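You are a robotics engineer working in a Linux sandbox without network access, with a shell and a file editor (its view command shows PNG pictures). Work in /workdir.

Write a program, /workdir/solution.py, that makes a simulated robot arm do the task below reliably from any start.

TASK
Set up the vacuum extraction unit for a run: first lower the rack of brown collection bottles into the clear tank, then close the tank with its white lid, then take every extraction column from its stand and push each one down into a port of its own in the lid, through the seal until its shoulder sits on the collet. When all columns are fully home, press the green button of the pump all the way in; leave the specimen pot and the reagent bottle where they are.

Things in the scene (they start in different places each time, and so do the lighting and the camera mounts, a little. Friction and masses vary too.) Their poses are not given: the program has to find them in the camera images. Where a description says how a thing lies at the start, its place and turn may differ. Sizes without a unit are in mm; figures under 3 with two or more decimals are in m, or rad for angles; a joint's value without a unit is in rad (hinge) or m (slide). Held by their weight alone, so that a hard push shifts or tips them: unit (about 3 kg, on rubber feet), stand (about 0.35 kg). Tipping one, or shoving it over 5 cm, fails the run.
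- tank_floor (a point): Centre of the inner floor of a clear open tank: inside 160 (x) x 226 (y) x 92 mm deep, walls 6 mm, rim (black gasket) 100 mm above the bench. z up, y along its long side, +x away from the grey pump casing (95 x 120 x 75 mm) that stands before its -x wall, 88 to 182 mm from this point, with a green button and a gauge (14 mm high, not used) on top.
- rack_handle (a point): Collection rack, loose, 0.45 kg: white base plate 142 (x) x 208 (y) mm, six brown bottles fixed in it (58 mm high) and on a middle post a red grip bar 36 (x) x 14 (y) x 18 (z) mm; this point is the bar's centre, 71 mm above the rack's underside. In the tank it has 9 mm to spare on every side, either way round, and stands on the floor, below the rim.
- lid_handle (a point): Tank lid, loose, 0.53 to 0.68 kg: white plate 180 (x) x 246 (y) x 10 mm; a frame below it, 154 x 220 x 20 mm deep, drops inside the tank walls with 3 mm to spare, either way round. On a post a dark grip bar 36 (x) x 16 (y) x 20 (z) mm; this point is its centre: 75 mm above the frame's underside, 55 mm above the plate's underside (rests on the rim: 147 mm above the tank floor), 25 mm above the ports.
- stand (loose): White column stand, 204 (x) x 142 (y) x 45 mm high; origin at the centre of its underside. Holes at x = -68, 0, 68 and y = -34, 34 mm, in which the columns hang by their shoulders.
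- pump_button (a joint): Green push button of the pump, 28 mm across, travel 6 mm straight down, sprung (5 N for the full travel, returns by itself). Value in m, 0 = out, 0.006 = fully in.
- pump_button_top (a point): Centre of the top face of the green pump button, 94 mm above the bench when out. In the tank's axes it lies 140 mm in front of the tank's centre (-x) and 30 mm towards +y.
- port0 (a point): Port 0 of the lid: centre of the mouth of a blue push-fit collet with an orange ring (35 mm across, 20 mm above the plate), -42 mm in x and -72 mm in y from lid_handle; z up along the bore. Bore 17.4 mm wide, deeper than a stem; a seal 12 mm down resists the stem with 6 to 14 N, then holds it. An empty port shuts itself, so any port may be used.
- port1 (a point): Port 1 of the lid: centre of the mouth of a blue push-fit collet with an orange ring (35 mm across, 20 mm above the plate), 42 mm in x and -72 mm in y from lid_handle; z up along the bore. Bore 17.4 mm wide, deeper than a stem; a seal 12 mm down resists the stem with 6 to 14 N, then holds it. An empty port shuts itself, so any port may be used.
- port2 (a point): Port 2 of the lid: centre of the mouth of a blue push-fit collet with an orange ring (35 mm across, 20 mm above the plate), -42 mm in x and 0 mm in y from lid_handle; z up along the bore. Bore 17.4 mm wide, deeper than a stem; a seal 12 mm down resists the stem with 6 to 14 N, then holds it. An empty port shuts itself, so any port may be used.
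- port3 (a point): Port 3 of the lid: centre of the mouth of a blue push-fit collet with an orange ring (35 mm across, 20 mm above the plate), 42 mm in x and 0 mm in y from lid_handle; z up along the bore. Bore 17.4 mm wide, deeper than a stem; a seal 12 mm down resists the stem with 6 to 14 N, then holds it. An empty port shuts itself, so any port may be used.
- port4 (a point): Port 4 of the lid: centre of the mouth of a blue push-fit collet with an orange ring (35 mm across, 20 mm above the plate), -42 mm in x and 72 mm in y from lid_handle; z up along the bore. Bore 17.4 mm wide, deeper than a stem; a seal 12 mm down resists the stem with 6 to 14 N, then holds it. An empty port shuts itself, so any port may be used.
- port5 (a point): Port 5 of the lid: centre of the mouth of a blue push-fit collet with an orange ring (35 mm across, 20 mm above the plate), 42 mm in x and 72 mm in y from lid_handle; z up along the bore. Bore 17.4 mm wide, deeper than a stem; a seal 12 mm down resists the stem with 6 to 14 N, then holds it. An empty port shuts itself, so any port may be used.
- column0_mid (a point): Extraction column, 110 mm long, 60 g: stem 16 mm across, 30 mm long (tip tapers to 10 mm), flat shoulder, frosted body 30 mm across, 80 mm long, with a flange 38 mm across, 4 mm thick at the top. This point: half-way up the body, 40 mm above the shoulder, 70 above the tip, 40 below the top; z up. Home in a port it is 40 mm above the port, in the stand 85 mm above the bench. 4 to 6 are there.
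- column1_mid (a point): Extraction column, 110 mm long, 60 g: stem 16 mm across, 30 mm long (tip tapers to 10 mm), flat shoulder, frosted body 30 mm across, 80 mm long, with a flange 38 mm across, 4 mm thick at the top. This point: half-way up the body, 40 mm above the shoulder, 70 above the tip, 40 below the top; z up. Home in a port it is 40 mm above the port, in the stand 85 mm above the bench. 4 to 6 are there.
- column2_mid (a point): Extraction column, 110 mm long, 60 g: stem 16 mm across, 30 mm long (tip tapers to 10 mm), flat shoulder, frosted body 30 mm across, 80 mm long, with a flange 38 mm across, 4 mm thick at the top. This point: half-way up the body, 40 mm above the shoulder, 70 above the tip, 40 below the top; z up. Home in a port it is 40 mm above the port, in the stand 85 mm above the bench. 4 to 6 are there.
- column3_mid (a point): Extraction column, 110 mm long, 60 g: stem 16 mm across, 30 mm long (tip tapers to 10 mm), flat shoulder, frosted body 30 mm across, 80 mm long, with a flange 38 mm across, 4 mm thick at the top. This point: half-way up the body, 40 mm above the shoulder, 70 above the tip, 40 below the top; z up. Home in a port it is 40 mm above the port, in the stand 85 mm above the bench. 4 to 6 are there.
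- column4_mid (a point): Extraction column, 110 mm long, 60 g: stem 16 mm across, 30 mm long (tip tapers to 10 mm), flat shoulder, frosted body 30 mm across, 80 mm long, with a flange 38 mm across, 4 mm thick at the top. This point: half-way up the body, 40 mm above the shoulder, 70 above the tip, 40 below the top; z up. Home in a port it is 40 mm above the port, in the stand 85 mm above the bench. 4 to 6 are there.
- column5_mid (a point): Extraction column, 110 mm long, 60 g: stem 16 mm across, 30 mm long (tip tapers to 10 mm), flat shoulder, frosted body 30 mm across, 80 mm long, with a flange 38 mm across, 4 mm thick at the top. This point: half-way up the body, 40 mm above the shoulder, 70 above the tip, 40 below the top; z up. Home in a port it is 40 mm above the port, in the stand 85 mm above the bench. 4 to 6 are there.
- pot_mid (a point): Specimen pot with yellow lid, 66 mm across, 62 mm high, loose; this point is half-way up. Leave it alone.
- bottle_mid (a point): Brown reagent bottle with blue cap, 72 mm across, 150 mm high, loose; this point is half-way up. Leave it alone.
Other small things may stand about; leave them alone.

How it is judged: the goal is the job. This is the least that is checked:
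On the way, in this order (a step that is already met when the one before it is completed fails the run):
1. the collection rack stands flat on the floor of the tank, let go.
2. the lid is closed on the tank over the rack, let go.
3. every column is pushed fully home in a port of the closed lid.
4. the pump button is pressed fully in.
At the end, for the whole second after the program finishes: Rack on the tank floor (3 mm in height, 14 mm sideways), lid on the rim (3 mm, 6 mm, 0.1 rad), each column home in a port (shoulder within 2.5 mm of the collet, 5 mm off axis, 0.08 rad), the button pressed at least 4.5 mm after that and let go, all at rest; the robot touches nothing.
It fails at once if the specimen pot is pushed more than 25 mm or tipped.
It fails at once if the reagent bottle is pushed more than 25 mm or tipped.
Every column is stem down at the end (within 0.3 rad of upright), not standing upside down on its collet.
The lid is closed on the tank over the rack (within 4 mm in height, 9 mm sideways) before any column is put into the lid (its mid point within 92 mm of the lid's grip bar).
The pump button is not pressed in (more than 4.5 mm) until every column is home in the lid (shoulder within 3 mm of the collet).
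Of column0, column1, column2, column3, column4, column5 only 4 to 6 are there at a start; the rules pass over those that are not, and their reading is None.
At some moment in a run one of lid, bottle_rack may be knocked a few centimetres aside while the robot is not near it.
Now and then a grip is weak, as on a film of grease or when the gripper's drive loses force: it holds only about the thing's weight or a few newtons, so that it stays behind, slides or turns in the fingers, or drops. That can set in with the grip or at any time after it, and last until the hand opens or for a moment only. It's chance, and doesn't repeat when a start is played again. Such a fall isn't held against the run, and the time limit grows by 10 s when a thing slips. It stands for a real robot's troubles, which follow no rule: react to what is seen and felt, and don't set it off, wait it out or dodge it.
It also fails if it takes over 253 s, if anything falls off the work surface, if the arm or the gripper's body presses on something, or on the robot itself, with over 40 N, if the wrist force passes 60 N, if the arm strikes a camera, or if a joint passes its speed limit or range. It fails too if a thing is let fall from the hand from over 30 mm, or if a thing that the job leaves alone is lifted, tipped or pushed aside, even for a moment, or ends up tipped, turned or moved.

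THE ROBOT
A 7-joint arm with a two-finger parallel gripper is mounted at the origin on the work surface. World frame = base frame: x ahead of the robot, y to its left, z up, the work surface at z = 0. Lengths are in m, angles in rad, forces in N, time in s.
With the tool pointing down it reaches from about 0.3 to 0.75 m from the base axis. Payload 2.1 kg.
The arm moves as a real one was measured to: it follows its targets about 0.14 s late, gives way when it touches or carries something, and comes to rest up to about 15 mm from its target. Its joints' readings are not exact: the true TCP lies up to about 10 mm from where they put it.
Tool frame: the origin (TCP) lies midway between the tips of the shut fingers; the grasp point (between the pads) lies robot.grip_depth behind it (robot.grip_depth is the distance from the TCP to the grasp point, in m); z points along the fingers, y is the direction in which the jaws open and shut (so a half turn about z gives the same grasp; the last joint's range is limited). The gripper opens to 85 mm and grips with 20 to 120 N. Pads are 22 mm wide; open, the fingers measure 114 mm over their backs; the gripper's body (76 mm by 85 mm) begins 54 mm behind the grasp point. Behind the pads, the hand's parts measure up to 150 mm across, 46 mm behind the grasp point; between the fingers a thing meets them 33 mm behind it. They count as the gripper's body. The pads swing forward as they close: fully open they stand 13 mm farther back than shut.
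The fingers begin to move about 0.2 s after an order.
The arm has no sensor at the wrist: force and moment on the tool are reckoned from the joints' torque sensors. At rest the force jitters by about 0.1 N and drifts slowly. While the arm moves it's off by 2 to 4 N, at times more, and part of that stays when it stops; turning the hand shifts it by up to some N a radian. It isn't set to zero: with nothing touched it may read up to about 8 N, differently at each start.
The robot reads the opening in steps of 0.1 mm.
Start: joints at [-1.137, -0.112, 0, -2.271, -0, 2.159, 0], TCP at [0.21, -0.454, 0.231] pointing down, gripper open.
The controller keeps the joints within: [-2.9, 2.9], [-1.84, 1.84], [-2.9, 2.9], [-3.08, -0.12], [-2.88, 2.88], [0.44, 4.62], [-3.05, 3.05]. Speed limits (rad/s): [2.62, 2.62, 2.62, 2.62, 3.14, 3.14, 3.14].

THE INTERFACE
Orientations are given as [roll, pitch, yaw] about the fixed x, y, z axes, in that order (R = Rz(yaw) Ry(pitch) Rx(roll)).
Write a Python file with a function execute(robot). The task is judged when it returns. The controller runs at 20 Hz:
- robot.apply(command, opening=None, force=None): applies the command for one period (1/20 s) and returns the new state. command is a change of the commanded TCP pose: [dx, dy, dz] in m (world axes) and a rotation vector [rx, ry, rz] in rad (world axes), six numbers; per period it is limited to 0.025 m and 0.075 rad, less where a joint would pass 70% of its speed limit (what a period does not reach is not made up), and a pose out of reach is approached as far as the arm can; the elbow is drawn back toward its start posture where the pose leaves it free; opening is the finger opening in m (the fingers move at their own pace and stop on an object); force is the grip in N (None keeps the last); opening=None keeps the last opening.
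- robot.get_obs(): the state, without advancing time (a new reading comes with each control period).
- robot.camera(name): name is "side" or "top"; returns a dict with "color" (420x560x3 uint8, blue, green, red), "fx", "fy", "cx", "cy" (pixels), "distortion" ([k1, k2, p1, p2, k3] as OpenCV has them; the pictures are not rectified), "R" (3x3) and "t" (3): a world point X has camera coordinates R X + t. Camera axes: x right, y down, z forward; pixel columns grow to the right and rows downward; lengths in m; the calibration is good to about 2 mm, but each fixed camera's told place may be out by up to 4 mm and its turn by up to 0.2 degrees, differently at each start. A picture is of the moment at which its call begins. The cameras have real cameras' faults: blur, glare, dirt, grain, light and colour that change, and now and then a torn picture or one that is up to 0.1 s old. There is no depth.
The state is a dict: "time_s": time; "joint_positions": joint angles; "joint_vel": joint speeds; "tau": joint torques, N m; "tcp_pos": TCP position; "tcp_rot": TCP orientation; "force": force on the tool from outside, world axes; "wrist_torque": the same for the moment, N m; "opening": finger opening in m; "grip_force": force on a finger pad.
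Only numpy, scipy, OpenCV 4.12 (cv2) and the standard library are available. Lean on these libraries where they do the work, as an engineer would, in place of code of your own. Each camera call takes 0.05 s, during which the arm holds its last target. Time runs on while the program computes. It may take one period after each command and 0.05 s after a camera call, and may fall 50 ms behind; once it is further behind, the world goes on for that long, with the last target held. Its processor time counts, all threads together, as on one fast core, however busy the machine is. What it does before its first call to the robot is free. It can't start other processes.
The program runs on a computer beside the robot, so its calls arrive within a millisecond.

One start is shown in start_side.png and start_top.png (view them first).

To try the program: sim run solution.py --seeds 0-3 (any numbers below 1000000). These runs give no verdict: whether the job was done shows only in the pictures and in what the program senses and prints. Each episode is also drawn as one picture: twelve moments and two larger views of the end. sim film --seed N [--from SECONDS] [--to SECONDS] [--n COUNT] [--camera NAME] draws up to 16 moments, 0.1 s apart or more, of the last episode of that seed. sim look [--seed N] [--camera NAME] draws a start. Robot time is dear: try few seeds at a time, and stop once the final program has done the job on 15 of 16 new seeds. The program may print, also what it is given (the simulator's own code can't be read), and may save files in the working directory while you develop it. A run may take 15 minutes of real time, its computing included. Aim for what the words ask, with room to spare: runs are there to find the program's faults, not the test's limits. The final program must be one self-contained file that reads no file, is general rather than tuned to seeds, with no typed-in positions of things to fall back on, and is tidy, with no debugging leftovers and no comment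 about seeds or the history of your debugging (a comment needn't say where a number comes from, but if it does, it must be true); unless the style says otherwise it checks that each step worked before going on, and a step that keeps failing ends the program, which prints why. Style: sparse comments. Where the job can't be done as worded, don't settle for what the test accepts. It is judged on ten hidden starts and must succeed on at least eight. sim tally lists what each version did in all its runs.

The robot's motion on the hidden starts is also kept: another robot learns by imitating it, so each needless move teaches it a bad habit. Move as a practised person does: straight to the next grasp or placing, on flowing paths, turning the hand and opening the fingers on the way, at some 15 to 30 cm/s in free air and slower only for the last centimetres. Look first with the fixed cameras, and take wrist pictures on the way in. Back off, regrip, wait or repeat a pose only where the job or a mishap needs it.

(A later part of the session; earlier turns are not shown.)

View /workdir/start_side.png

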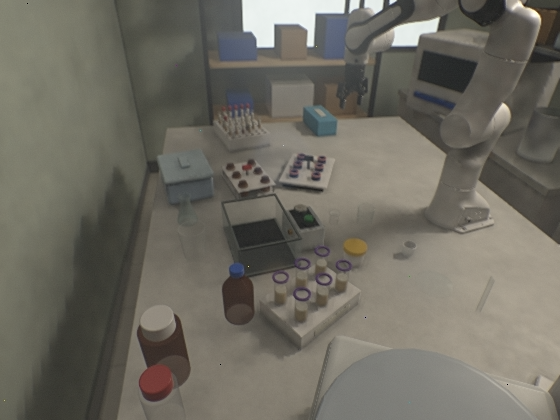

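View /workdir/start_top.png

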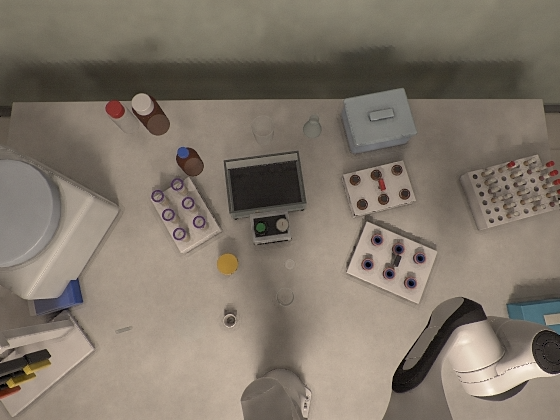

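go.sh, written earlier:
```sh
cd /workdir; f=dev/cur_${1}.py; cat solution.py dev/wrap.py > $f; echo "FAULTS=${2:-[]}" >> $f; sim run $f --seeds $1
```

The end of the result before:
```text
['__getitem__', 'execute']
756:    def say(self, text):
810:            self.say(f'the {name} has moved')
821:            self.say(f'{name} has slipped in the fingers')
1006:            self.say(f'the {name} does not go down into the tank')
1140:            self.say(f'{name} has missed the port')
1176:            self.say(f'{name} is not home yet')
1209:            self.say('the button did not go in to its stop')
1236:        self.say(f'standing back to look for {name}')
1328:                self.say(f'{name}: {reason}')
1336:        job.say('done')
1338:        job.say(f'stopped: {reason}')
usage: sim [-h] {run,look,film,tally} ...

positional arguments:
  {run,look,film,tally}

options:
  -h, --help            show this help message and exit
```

```bash
cd /workdir && sim run solution.py --seeds 100-103 2>&1 | tail -60
```

```text
seed 100: ran (67.68 s, 0.28 s of it while the program computed)
  peaks (forces smoothed over 0.04 s; joint_speed as a share of its limit): {'wrist_N': 21.66, 'joint_speed': 0.46}
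  printed:
      21.1 s  column3: the grip went weak
      48.2 s  column0: the grip went weak
      66.4 s  done
seed 101: ran (55.62 s, 0.22 s of it while the program computed)
  peaks (forces smoothed over 0.04 s; joint_speed as a share of its limit): {'wrist_N': 19.88, 'joint_speed': 0.33}
  printed:
      54.3 s  done
seed 102: ran (70.5 s, 0.25 s of it while the program computed)
  peaks (forces smoothed over 0.04 s; joint_speed as a share of its limit): {'wrist_N': 21.36, 'joint_speed': 0.36}
  printed:
      69.2 s  done
seed 103: ran (65.42 s, 0.27 s of it while the program computed)
  peaks (forces smoothed over 0.04 s; joint_speed as a share of its limit): {'wrist_N': 25.94, 'joint_speed': 0.3}
  printed:
      40.2 s  column1 has missed the port
      43.7 s  column1 has missed the port
      45.0 s  column1 has missed the port
      46.8 s  column1 has missed the port
      48.6 s  column1 has missed the port
      64.1 s  done
seed 100 drawn, picture: /workdir/pics/film_38_100.png
seed 101 drawn, picture: /workdir/pics/film_38_101.png
seed 102 drawn, picture: /workdir/pics/film_38_102.png
seed 103 drawn, picture: /workdir/pics/film_38_103.png
4 run
```

View /workdir/pics/film_38_103.png

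```bash
cd /workdir && sim film --seed 103 --from 33 --to 51 --n 16 --camera side; sim tally | tail -2
```

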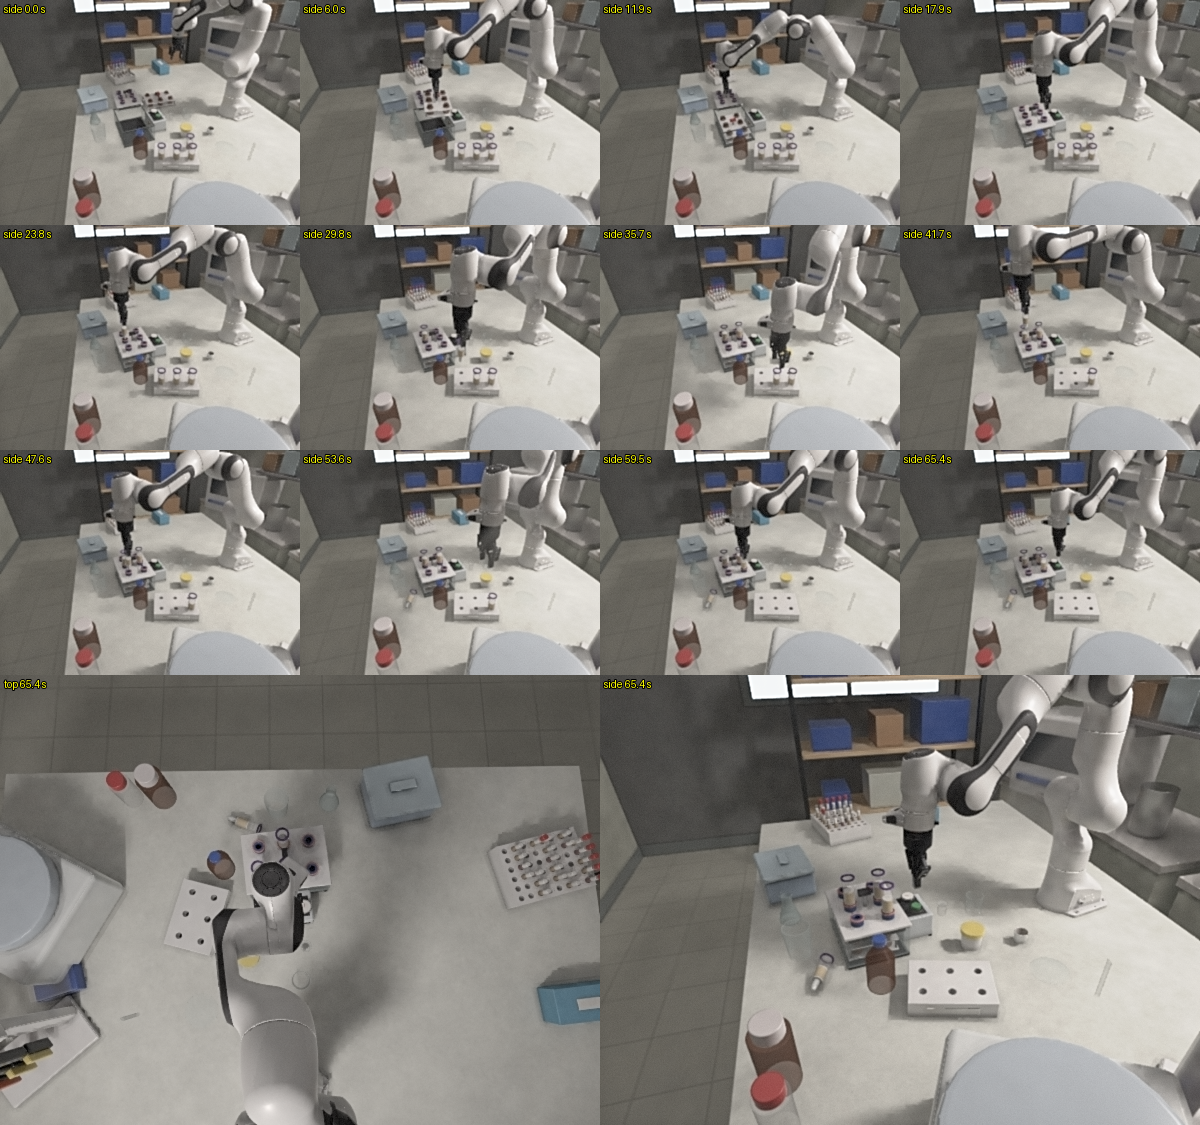

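```text
picture: /workdir/pics/part_1_103.png
version 14, dev/cur_12.py: 1 runs, on seeds 12; peak wrist force 25 N, highest fall 51 mm, largest shift of a thing to be left alone 15 mm
version 15, solution.py as it stands: 4 runs, on seeds 100-103; peak wrist force 26 N, highest fall 488 mm, largest shift of a thing to be left alone 0 mm
```

View /workdir/pics/part_1_103.png

```bash
cd /workdir && cat dev/go.sh dev/wrap.py dev/sh.py dev/pl.py; sim film --help
```

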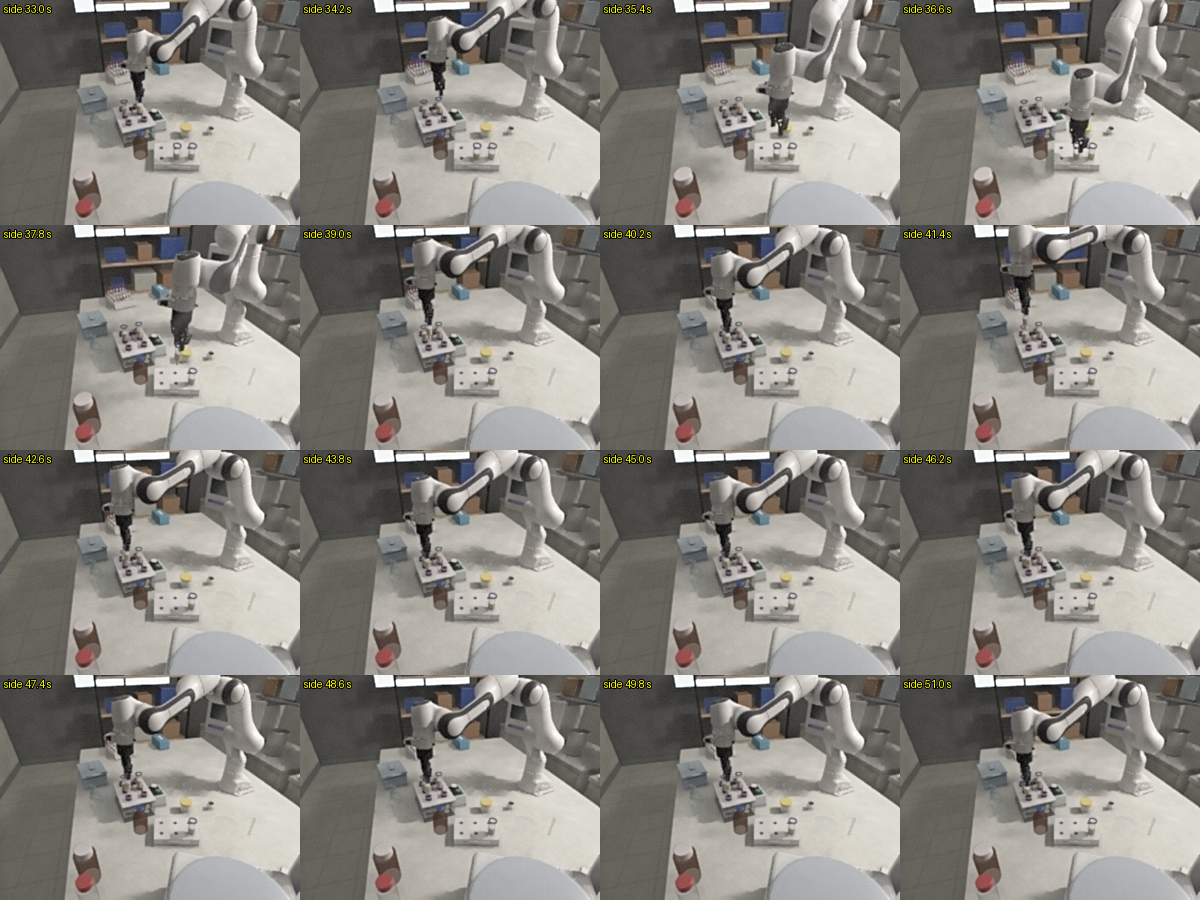

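```text
cd /workdir; f=dev/cur_${1}.py; cat solution.py dev/wrap.py > $f; echo "FAULTS=${2:-[]}" >> $f; sim run $f --seeds $1


import pickle as _pk, time as _tm, traceback as _tb
np.set_printoptions(precision=4,suppress=True,linewidth=200)
_REC={'ticks':[],'pics':[],'upd':[]}
class _R:
    def __init__(s,r): s.r=r;s.grip_depth=r.grip_depth
    def get_obs(s): return s.r.get_obs()
    def apply(s,c,opening=None,force=None):
        opening=_fault(s,opening)
        o=s.r.apply(c,opening,force);a=s.job.arm
        _REC['ticks'].append((o,np.array(c),a.due,a.here,a.trim.copy(),s.job.scene.held));return o
    def camera(s,n):
        o=s.r.get_obs();c=s.r.camera(n);sc=s.job.scene
        _REC['pics'].append((n,o,c,sc.x.copy(),dict(sc.part),sc.held));return c
_upd=Scene.update
def _u(self,miss,names,sigma):
    r=miss();l=_upd(self,miss,names,sigma);_REC['upd'].append((len(_REC['pics']),list(names),r,l));return l
Scene.update=_u
_init=Job.__init__
def _i(self,r): r.job=self;_init(self,r)
Job.__init__=_i
_exe=execute
def execute(robot):
    r=_R(robot)
    try: _exe(r)
    except Exception: print(_tb.format_exc()[-700:])
    finally:
        sc=r.job.scene;print('joints',sc['joints'],'marks',sc['marks']);_REC['x']=sc.x;_REC['part']=sc.part
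        key='%.5f'%_REC['pics'][0][2]['t'][0]
        _REC['pics']=[(n,o,dict(c,color=cv2.imencode('.jpg',c['color'],[1,96,cv2.IMWRITE_JPEG_SAMPLING_FACTOR,cv2.IMWRITE_JPEG_SAMPLING_FACTOR_444])[1]),*z) for n,o,c,*z in _REC['pics']]
        _pk.dump(_REC,open('data/run_%s.pkl'%key,'wb'));print('key',key)

def _fault(s,opening):
    j=s.job;held=j.scene.held;t=j.arm.time
    for f in FAULTS:
        if 't0' not in f:
            if f['kind']=='knock':
                if j.columns and eval(f['when']):
                    f['t0']=t;j.scene.x[j.scene.part[f['name']]]+=f['d'];print('   INJECT',round(t,1),f)
                continue
            if not held or kind_of(held)!=f['name']: continue
            p=j.arm.here[:3,3];n=len(j.home);tank=j.scene['tank'];d=np.linalg.norm(p[:2]-tank[:2]);far=np.linalg.norm(p[:2]-j.rest[:2]);pushing=j.arm.unloaded is not None
            if eval(f['when']): f['t0']=t;print('   INJECT',round(t,1),f,p)
        if 't0' in f and f['kind']=='open' and t-f['t0']<f['dur'] and opening==0: return f['to']
    return opening
import pickle,sys
sys.path.insert(0,'.')
from solution import *
D=pickle.load(open(f'data/run_{sys.argv[1]}.pkl','rb'));cam=sys.argv[2];h=int(sys.argv[5]) if len(sys.argv)>5 else 45
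L=[p for p in D['pics'] if p[0]==cam and float(sys.argv[3])<=p[1]['time_s']<=float(sys.argv[4])]
L=[L[i] for i in sorted(set(np.linspace(0,len(L)-1,12).astype(int)))];out=[];f=180/h
for n,o,c,x,part,held in L:
    c=dict(c,color=cv2.imdecode(c['color'],1)) if c['color'].ndim<3 else c
    S=Scene();S.x,S.part,S.held=x,part,held;v=View(n,[c],o);v.correct(S[n]);u=v.project(S.hand(o)[:3,3]-.03*UP)[0]
    im=cv2.warpAffine(c['color'],np.array([[1/f,0,u[0]-h],[0,1/f,u[1]-h]]),(360,360),flags=cv2.INTER_CUBIC|cv2.WARP_INVERSE_MAP)
    pts=[S.hand(o)[:3,3]]
    for k in part:
        if kind_of(k) in FEATURES: pts+=list(place(S.pose(k,o),FEATURES[kind_of(k)][1]))
    if held and kind_of(held)=='column': pts.append(place(S.pose(held,o),TIP))
    for p in (v.project(np.array(pts))-u+h)*f: cv2.circle(im,tuple(np.round(p).astype(int)),1,(0,255,0),-1)
    cv2.putText(im,'%.2f %s'%(o['time_s'],held),(5,15),0,.5,(0,0,255),1);out.append(im)
while len(out)%4: out.append(out[0]*0)
cv2.imwrite('data/m.png',np.vstack([np.hstack(out[i:i+4]) for i in range(0,len(out),4)]))
import pickle,sys
sys.path.insert(0,'.')
from solution import *
exec(open('dev/plot.py').read())
D=pickle.load(open(f'data/run_{sys.argv[1]}.pkl','rb'));T=[k for k in D['ticks'] if float(sys.argv[2])<=k[0]['time_s']<=float(sys.argv[3])]
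g=lambda k:np.array([l[0][k] for l in T]);t=g('time_s');e=np.array([gap(l[3],l[2]) for l in T]);P=np.array([l[3][:3,3] for l in T])
plot(t,[('z',P[:,2]),('v',np.gradient(P,t,axis=0)),('err',e[:,:3].clip(-.01,.01)*1e3),('rot',e[:,3:]),('F',g('force')),('open,grip/1000',np.c_[g('opening'),g('grip_force')/1e3]),('trim',np.array([l[4][:3] for l in T])*1e3)])
usage: sim film [-h] [--seed SEED] [--from START] [--to STOP] [--n N]
                [--camera CAMERA]

options:
  -h, --help       show this help message and exit
  --seed SEED
  --from START
  --to STOP
  --n N
  --camera CAMERA
```

```bash
cd /workdir && sim film --seed 103 --from 50 --to 53.5 --n 16 --camera side; cp pics/part_2_103.png data/a103.png; sim film --seed 103 --from 36.5 --to 42 --n 16 --camera side; ls pics/part*103*; bash dev/go.sh 103
```

```bash
cd /workdir && cat > dev/ends.py <<'E'
import sys,glob,cv2,numpy as np
out=[]
for s in sys.argv[1:]:
    f=max(glob.glob(f'pics/film_*_{s}.png'),key=lambda f:int(f.split('_')[1]))
    im=cv2.imread(f)[675:,600:][130:400,130:470]
    im=cv2.resize(im,None,fx=2,fy=2,interpolation=cv2.INTER_CUBIC);cv2.putText(im,s,(5,25),0,.9,(0,0,255),2);out.append(im)
if len(out)%2: out.append(out[0]*0)
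cv2.imwrite('data/ends.png',np.vstack([np.hstack(out[i:i+2]) for i in range(0,len(out),2)]))
E
python3 dev/ends.py 100 101 102 103
```

View /workdir/data/ends.png

```text
picture: /workdir/pics/part_2_103.png
picture: /workdir/pics/part_3_103.png
pics/part_1_103.png
pics/part_2_103.png
pics/part_3_103.png
seed 103: ran (55.31 s, 0.56 s of it while the program computed)
  peaks (forces smoothed over 0.04 s; joint_speed as a share of its limit): {'wrist_N': 21.13, 'joint_speed': 0.3}
  printed:
      53.9 s  done
    joints [ 0.0077  0.009   0.0047 -0.0044 -0.003  -0.0002  0.0001] marks [-0.0006  0.     -0.0014  0.0004]
    key -0.00219
seed 103 drawn, picture: /workdir/pics/film_39_103.png
1 run
```

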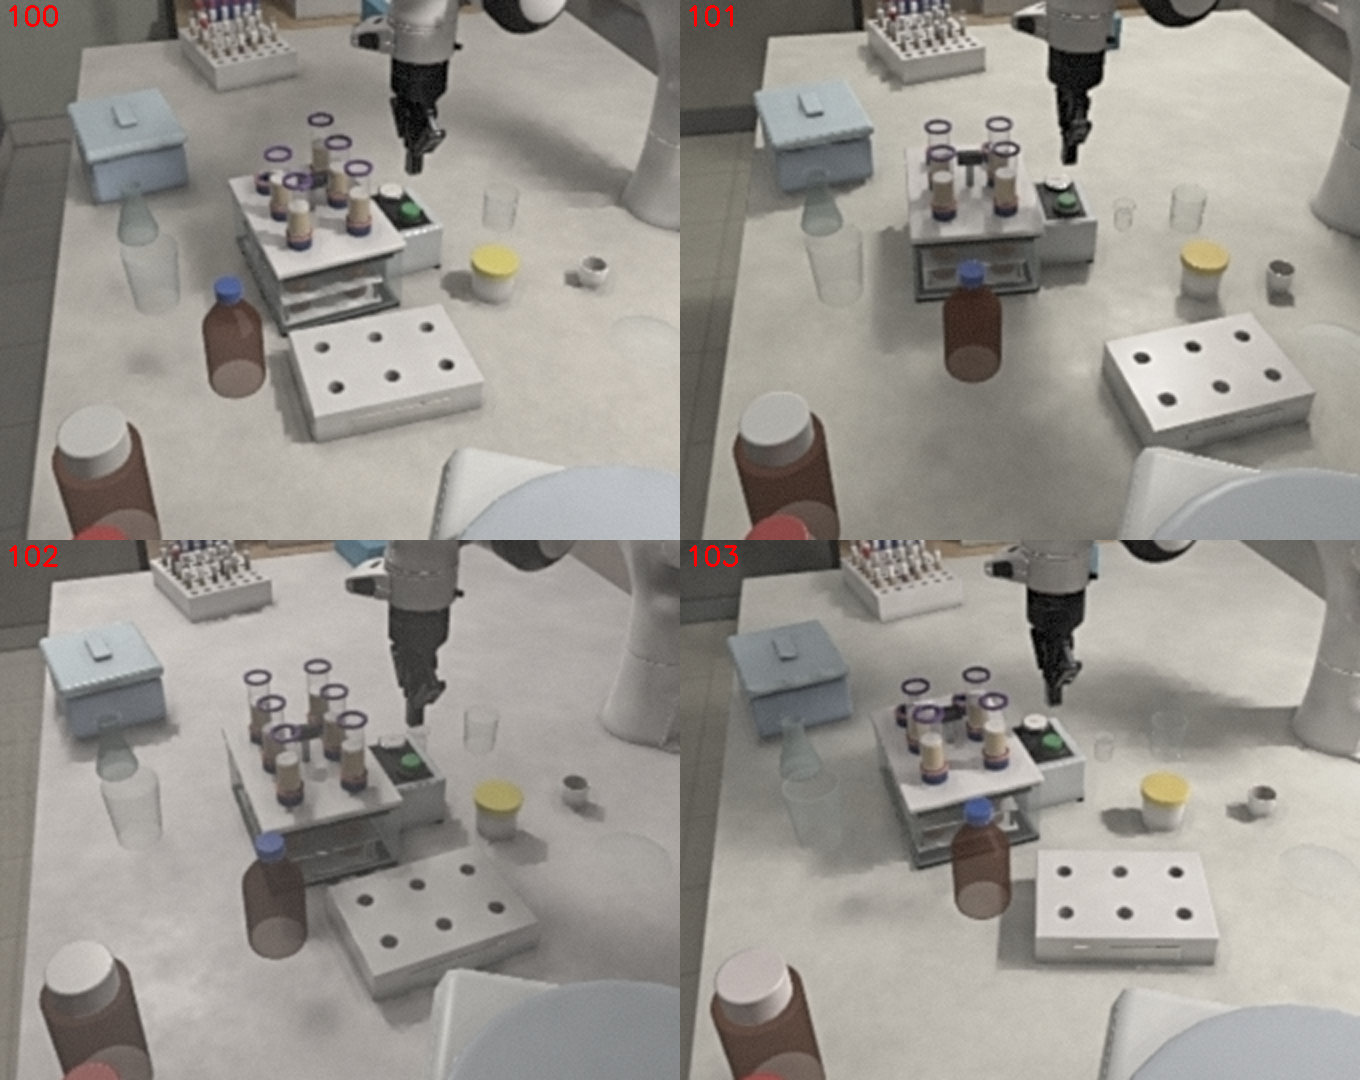

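```bash
cd /workdir && python3 - <<'E'
import cv2,numpy as np
for n in (2,3):
    im=cv2.imread(f'pics/part_{n}_103.png')
    T=[im[r*225:(r+1)*225,c*300:(c+1)*300] for r in range(4) for c in range(4)]
    out=[]
    for t in T:
        c=cv2.resize(t[70:160,100:200] if n==3 else t[70:160,90:190],None,fx=4,fy=4,interpolation=cv2.INTER_CUBIC); c[:14,:70]=t[:14,:70]; out.append(c)
    cv2.imwrite(f'data/z{n}.png',np.vstack([np.hstack(out[i:i+4]) for i in range(0,16,4)]))
E
```

View /workdir/data/z3.png

View /workdir/data/z2.png

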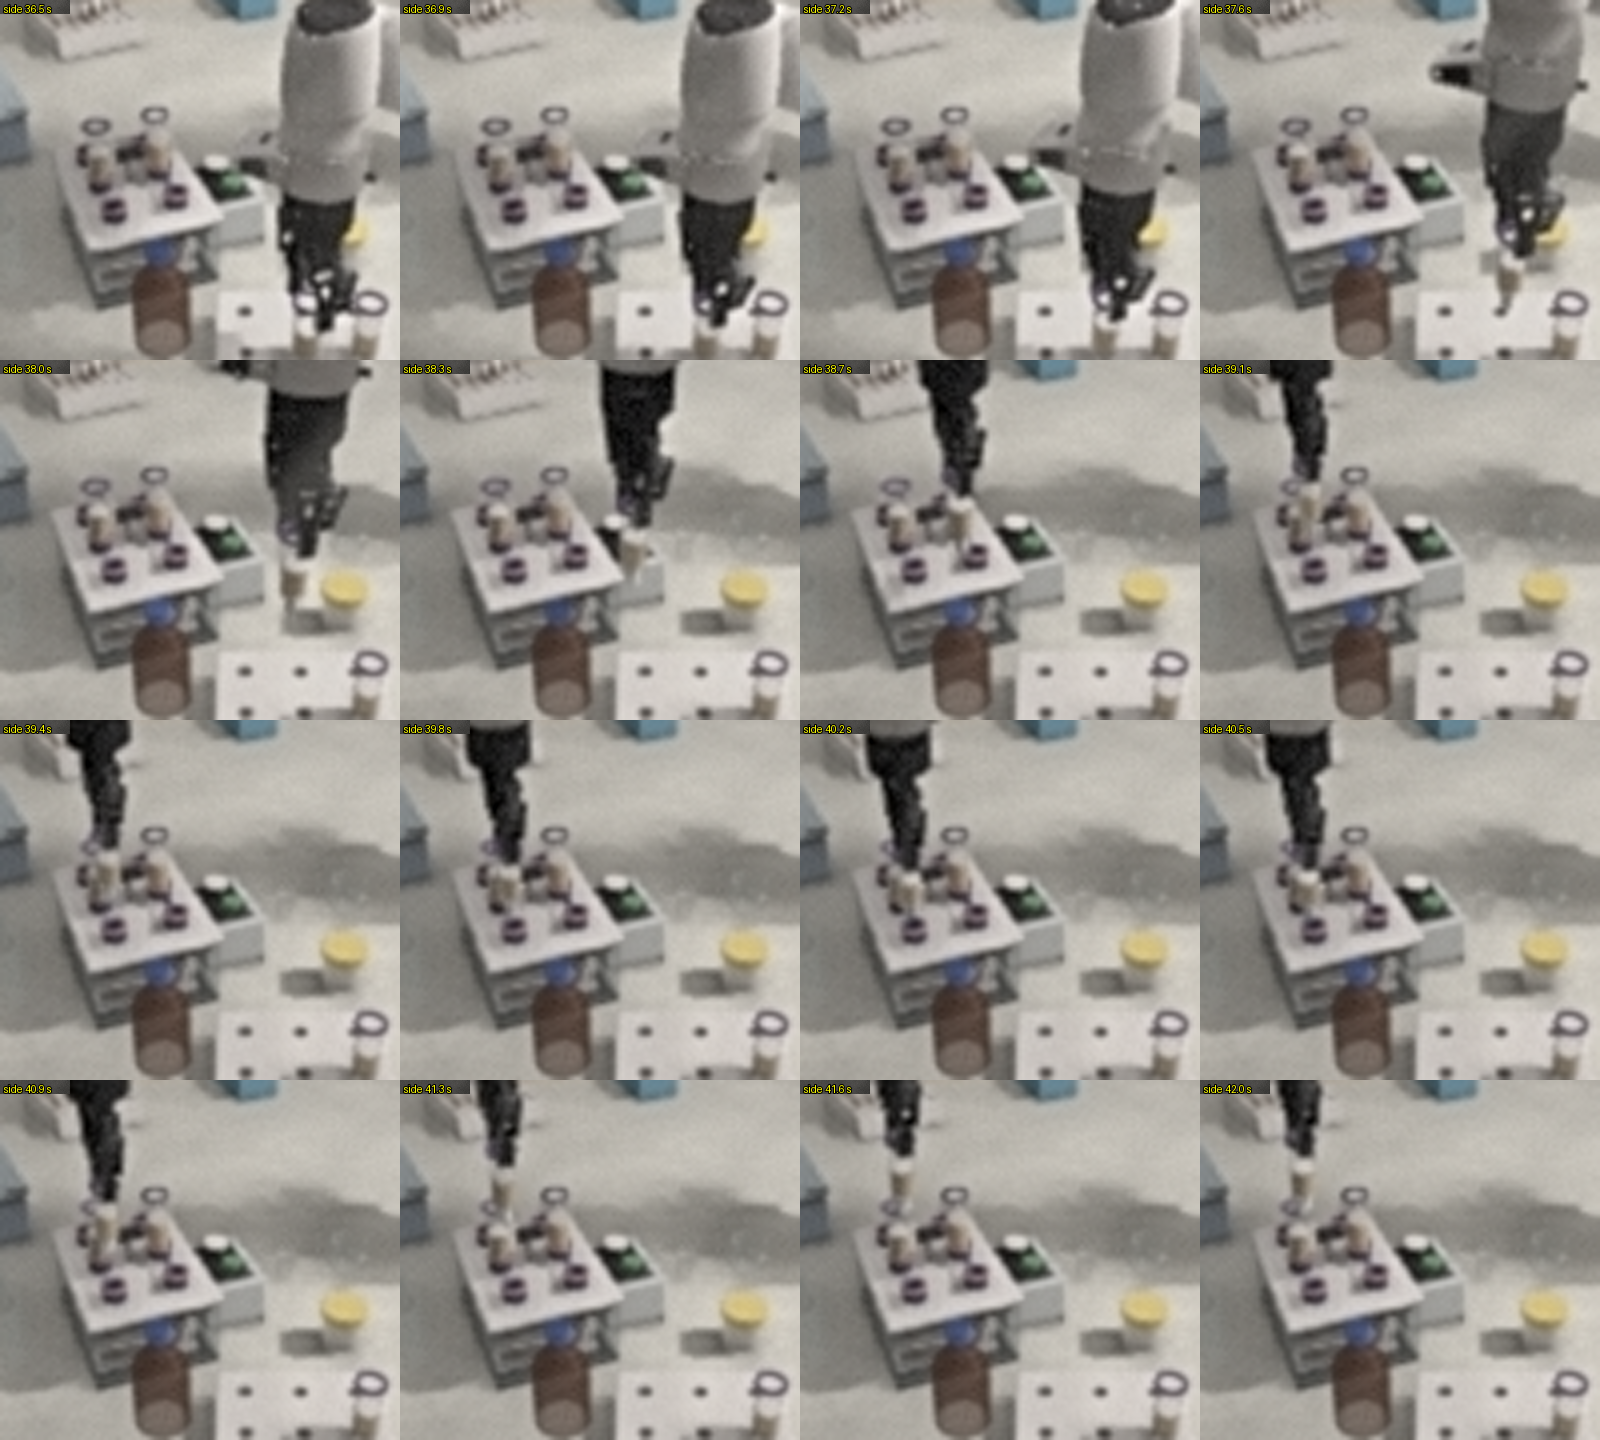

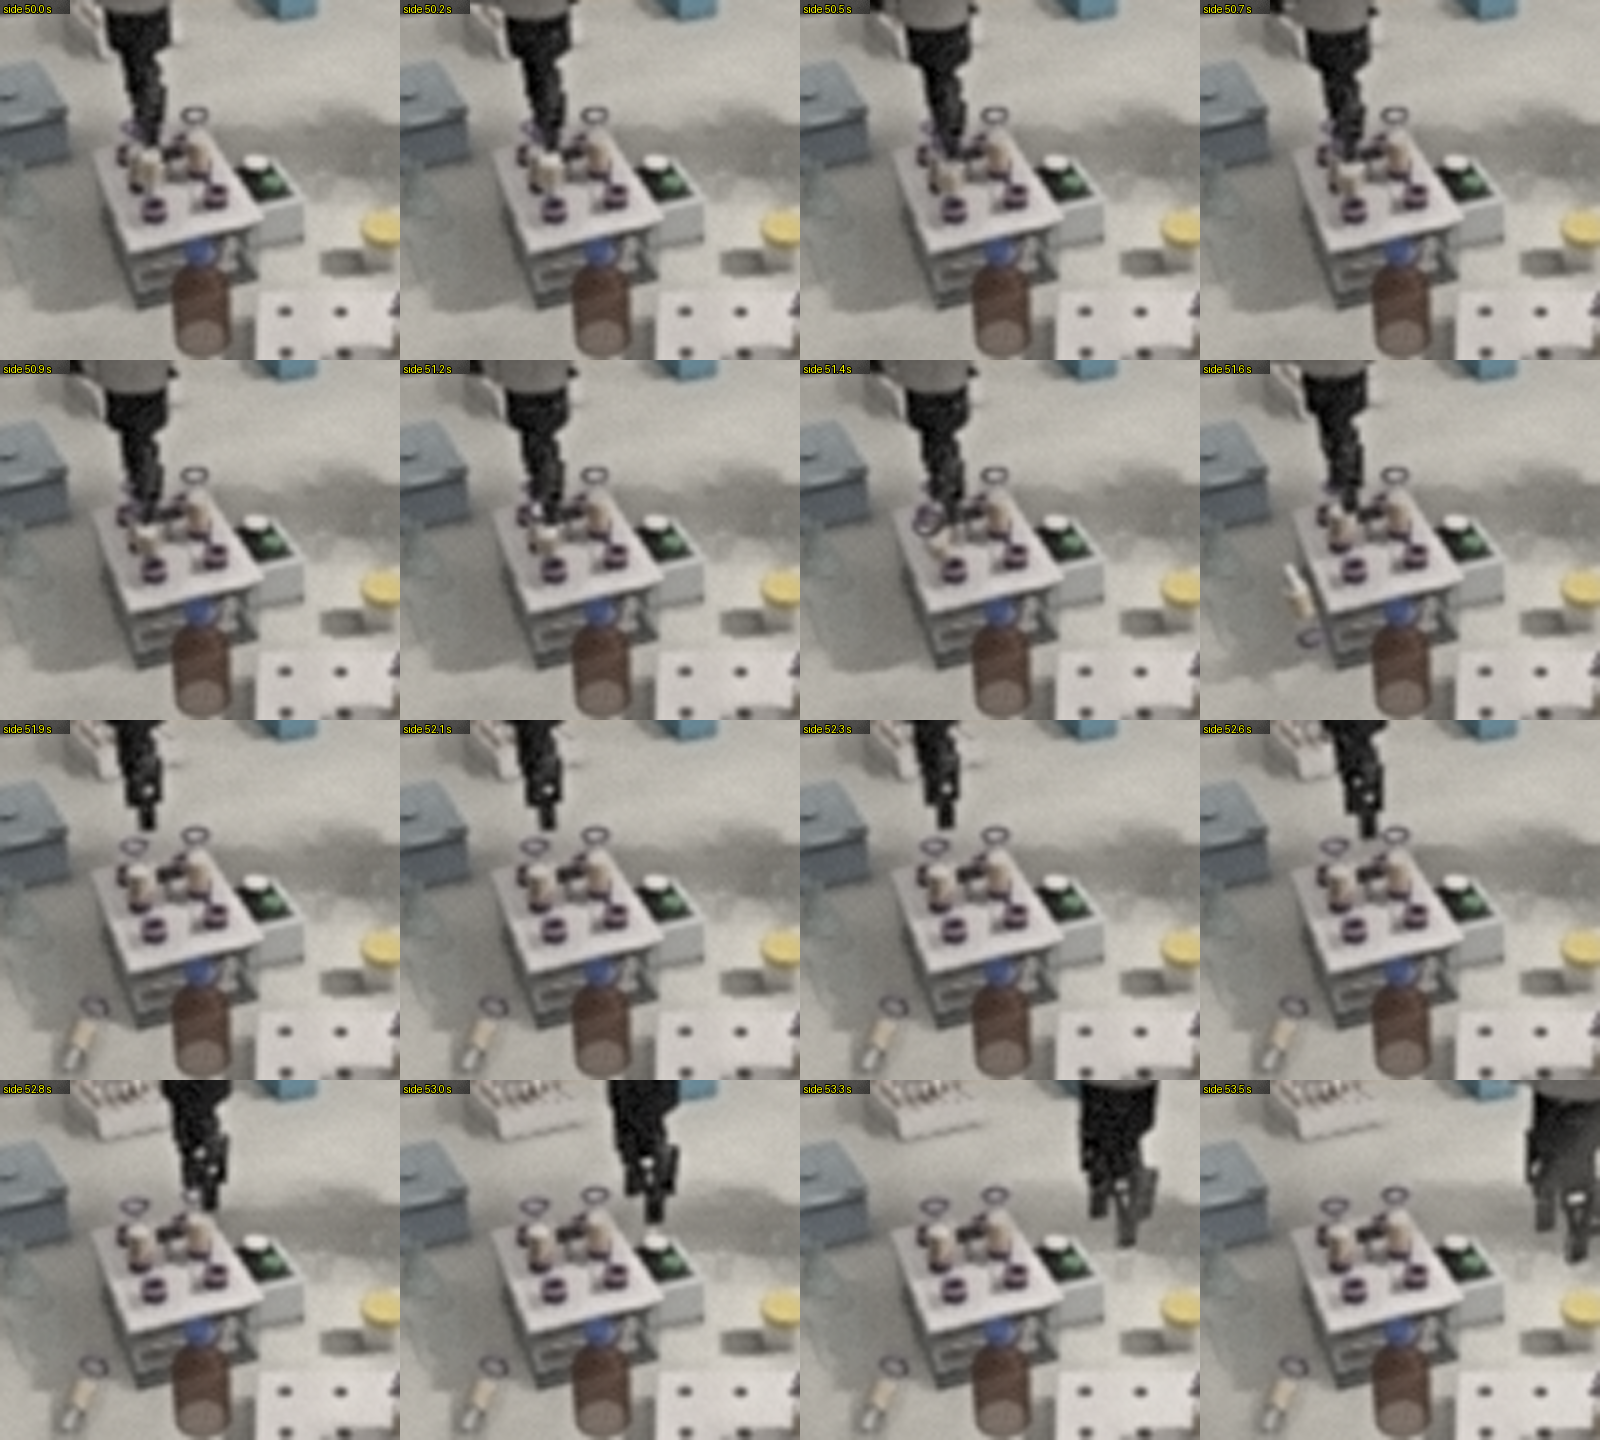

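```bash
cd /workdir && sim film --seed 103 --from 36.5 --to 42 --n 16 --camera side; ls pics/part*103*; python3 - <<'E'
import cv2,numpy as np
def tiles(n):
    im=cv2.imread(f'pics/part_{n}_103.png')
    return [im[r*225:(r+1)*225,c*300:(c+1)*300] for r in range(4) for c in range(4)]
rows=[]
for n in (3,4):
    T=tiles(n);out=[]
    for k in (1,3,8,9,10,11):
        t=T[k]; x0,y0=(150,105) if k<5 else (108,75)
        c=cv2.resize(t[y0:y0+66,x0:x0+44],None,fx=7,fy=7,interpolation=cv2.INTER_CUBIC); c[:14,:70]=t[:14,:70]
        out.append(c)
    rows.append(np.hstack(out))
cv2.imwrite('data/z3.png',np.vstack(rows))
E
python3 dev/sh.py -0.00219 side 35 42
```

View /workdir/data/z3.png

View /workdir/data/m.png

```text
picture: /workdir/pics/part_4_103.png
pics/part_1_103.png
pics/part_2_103.png
pics/part_3_103.png
pics/part_4_103.png
```

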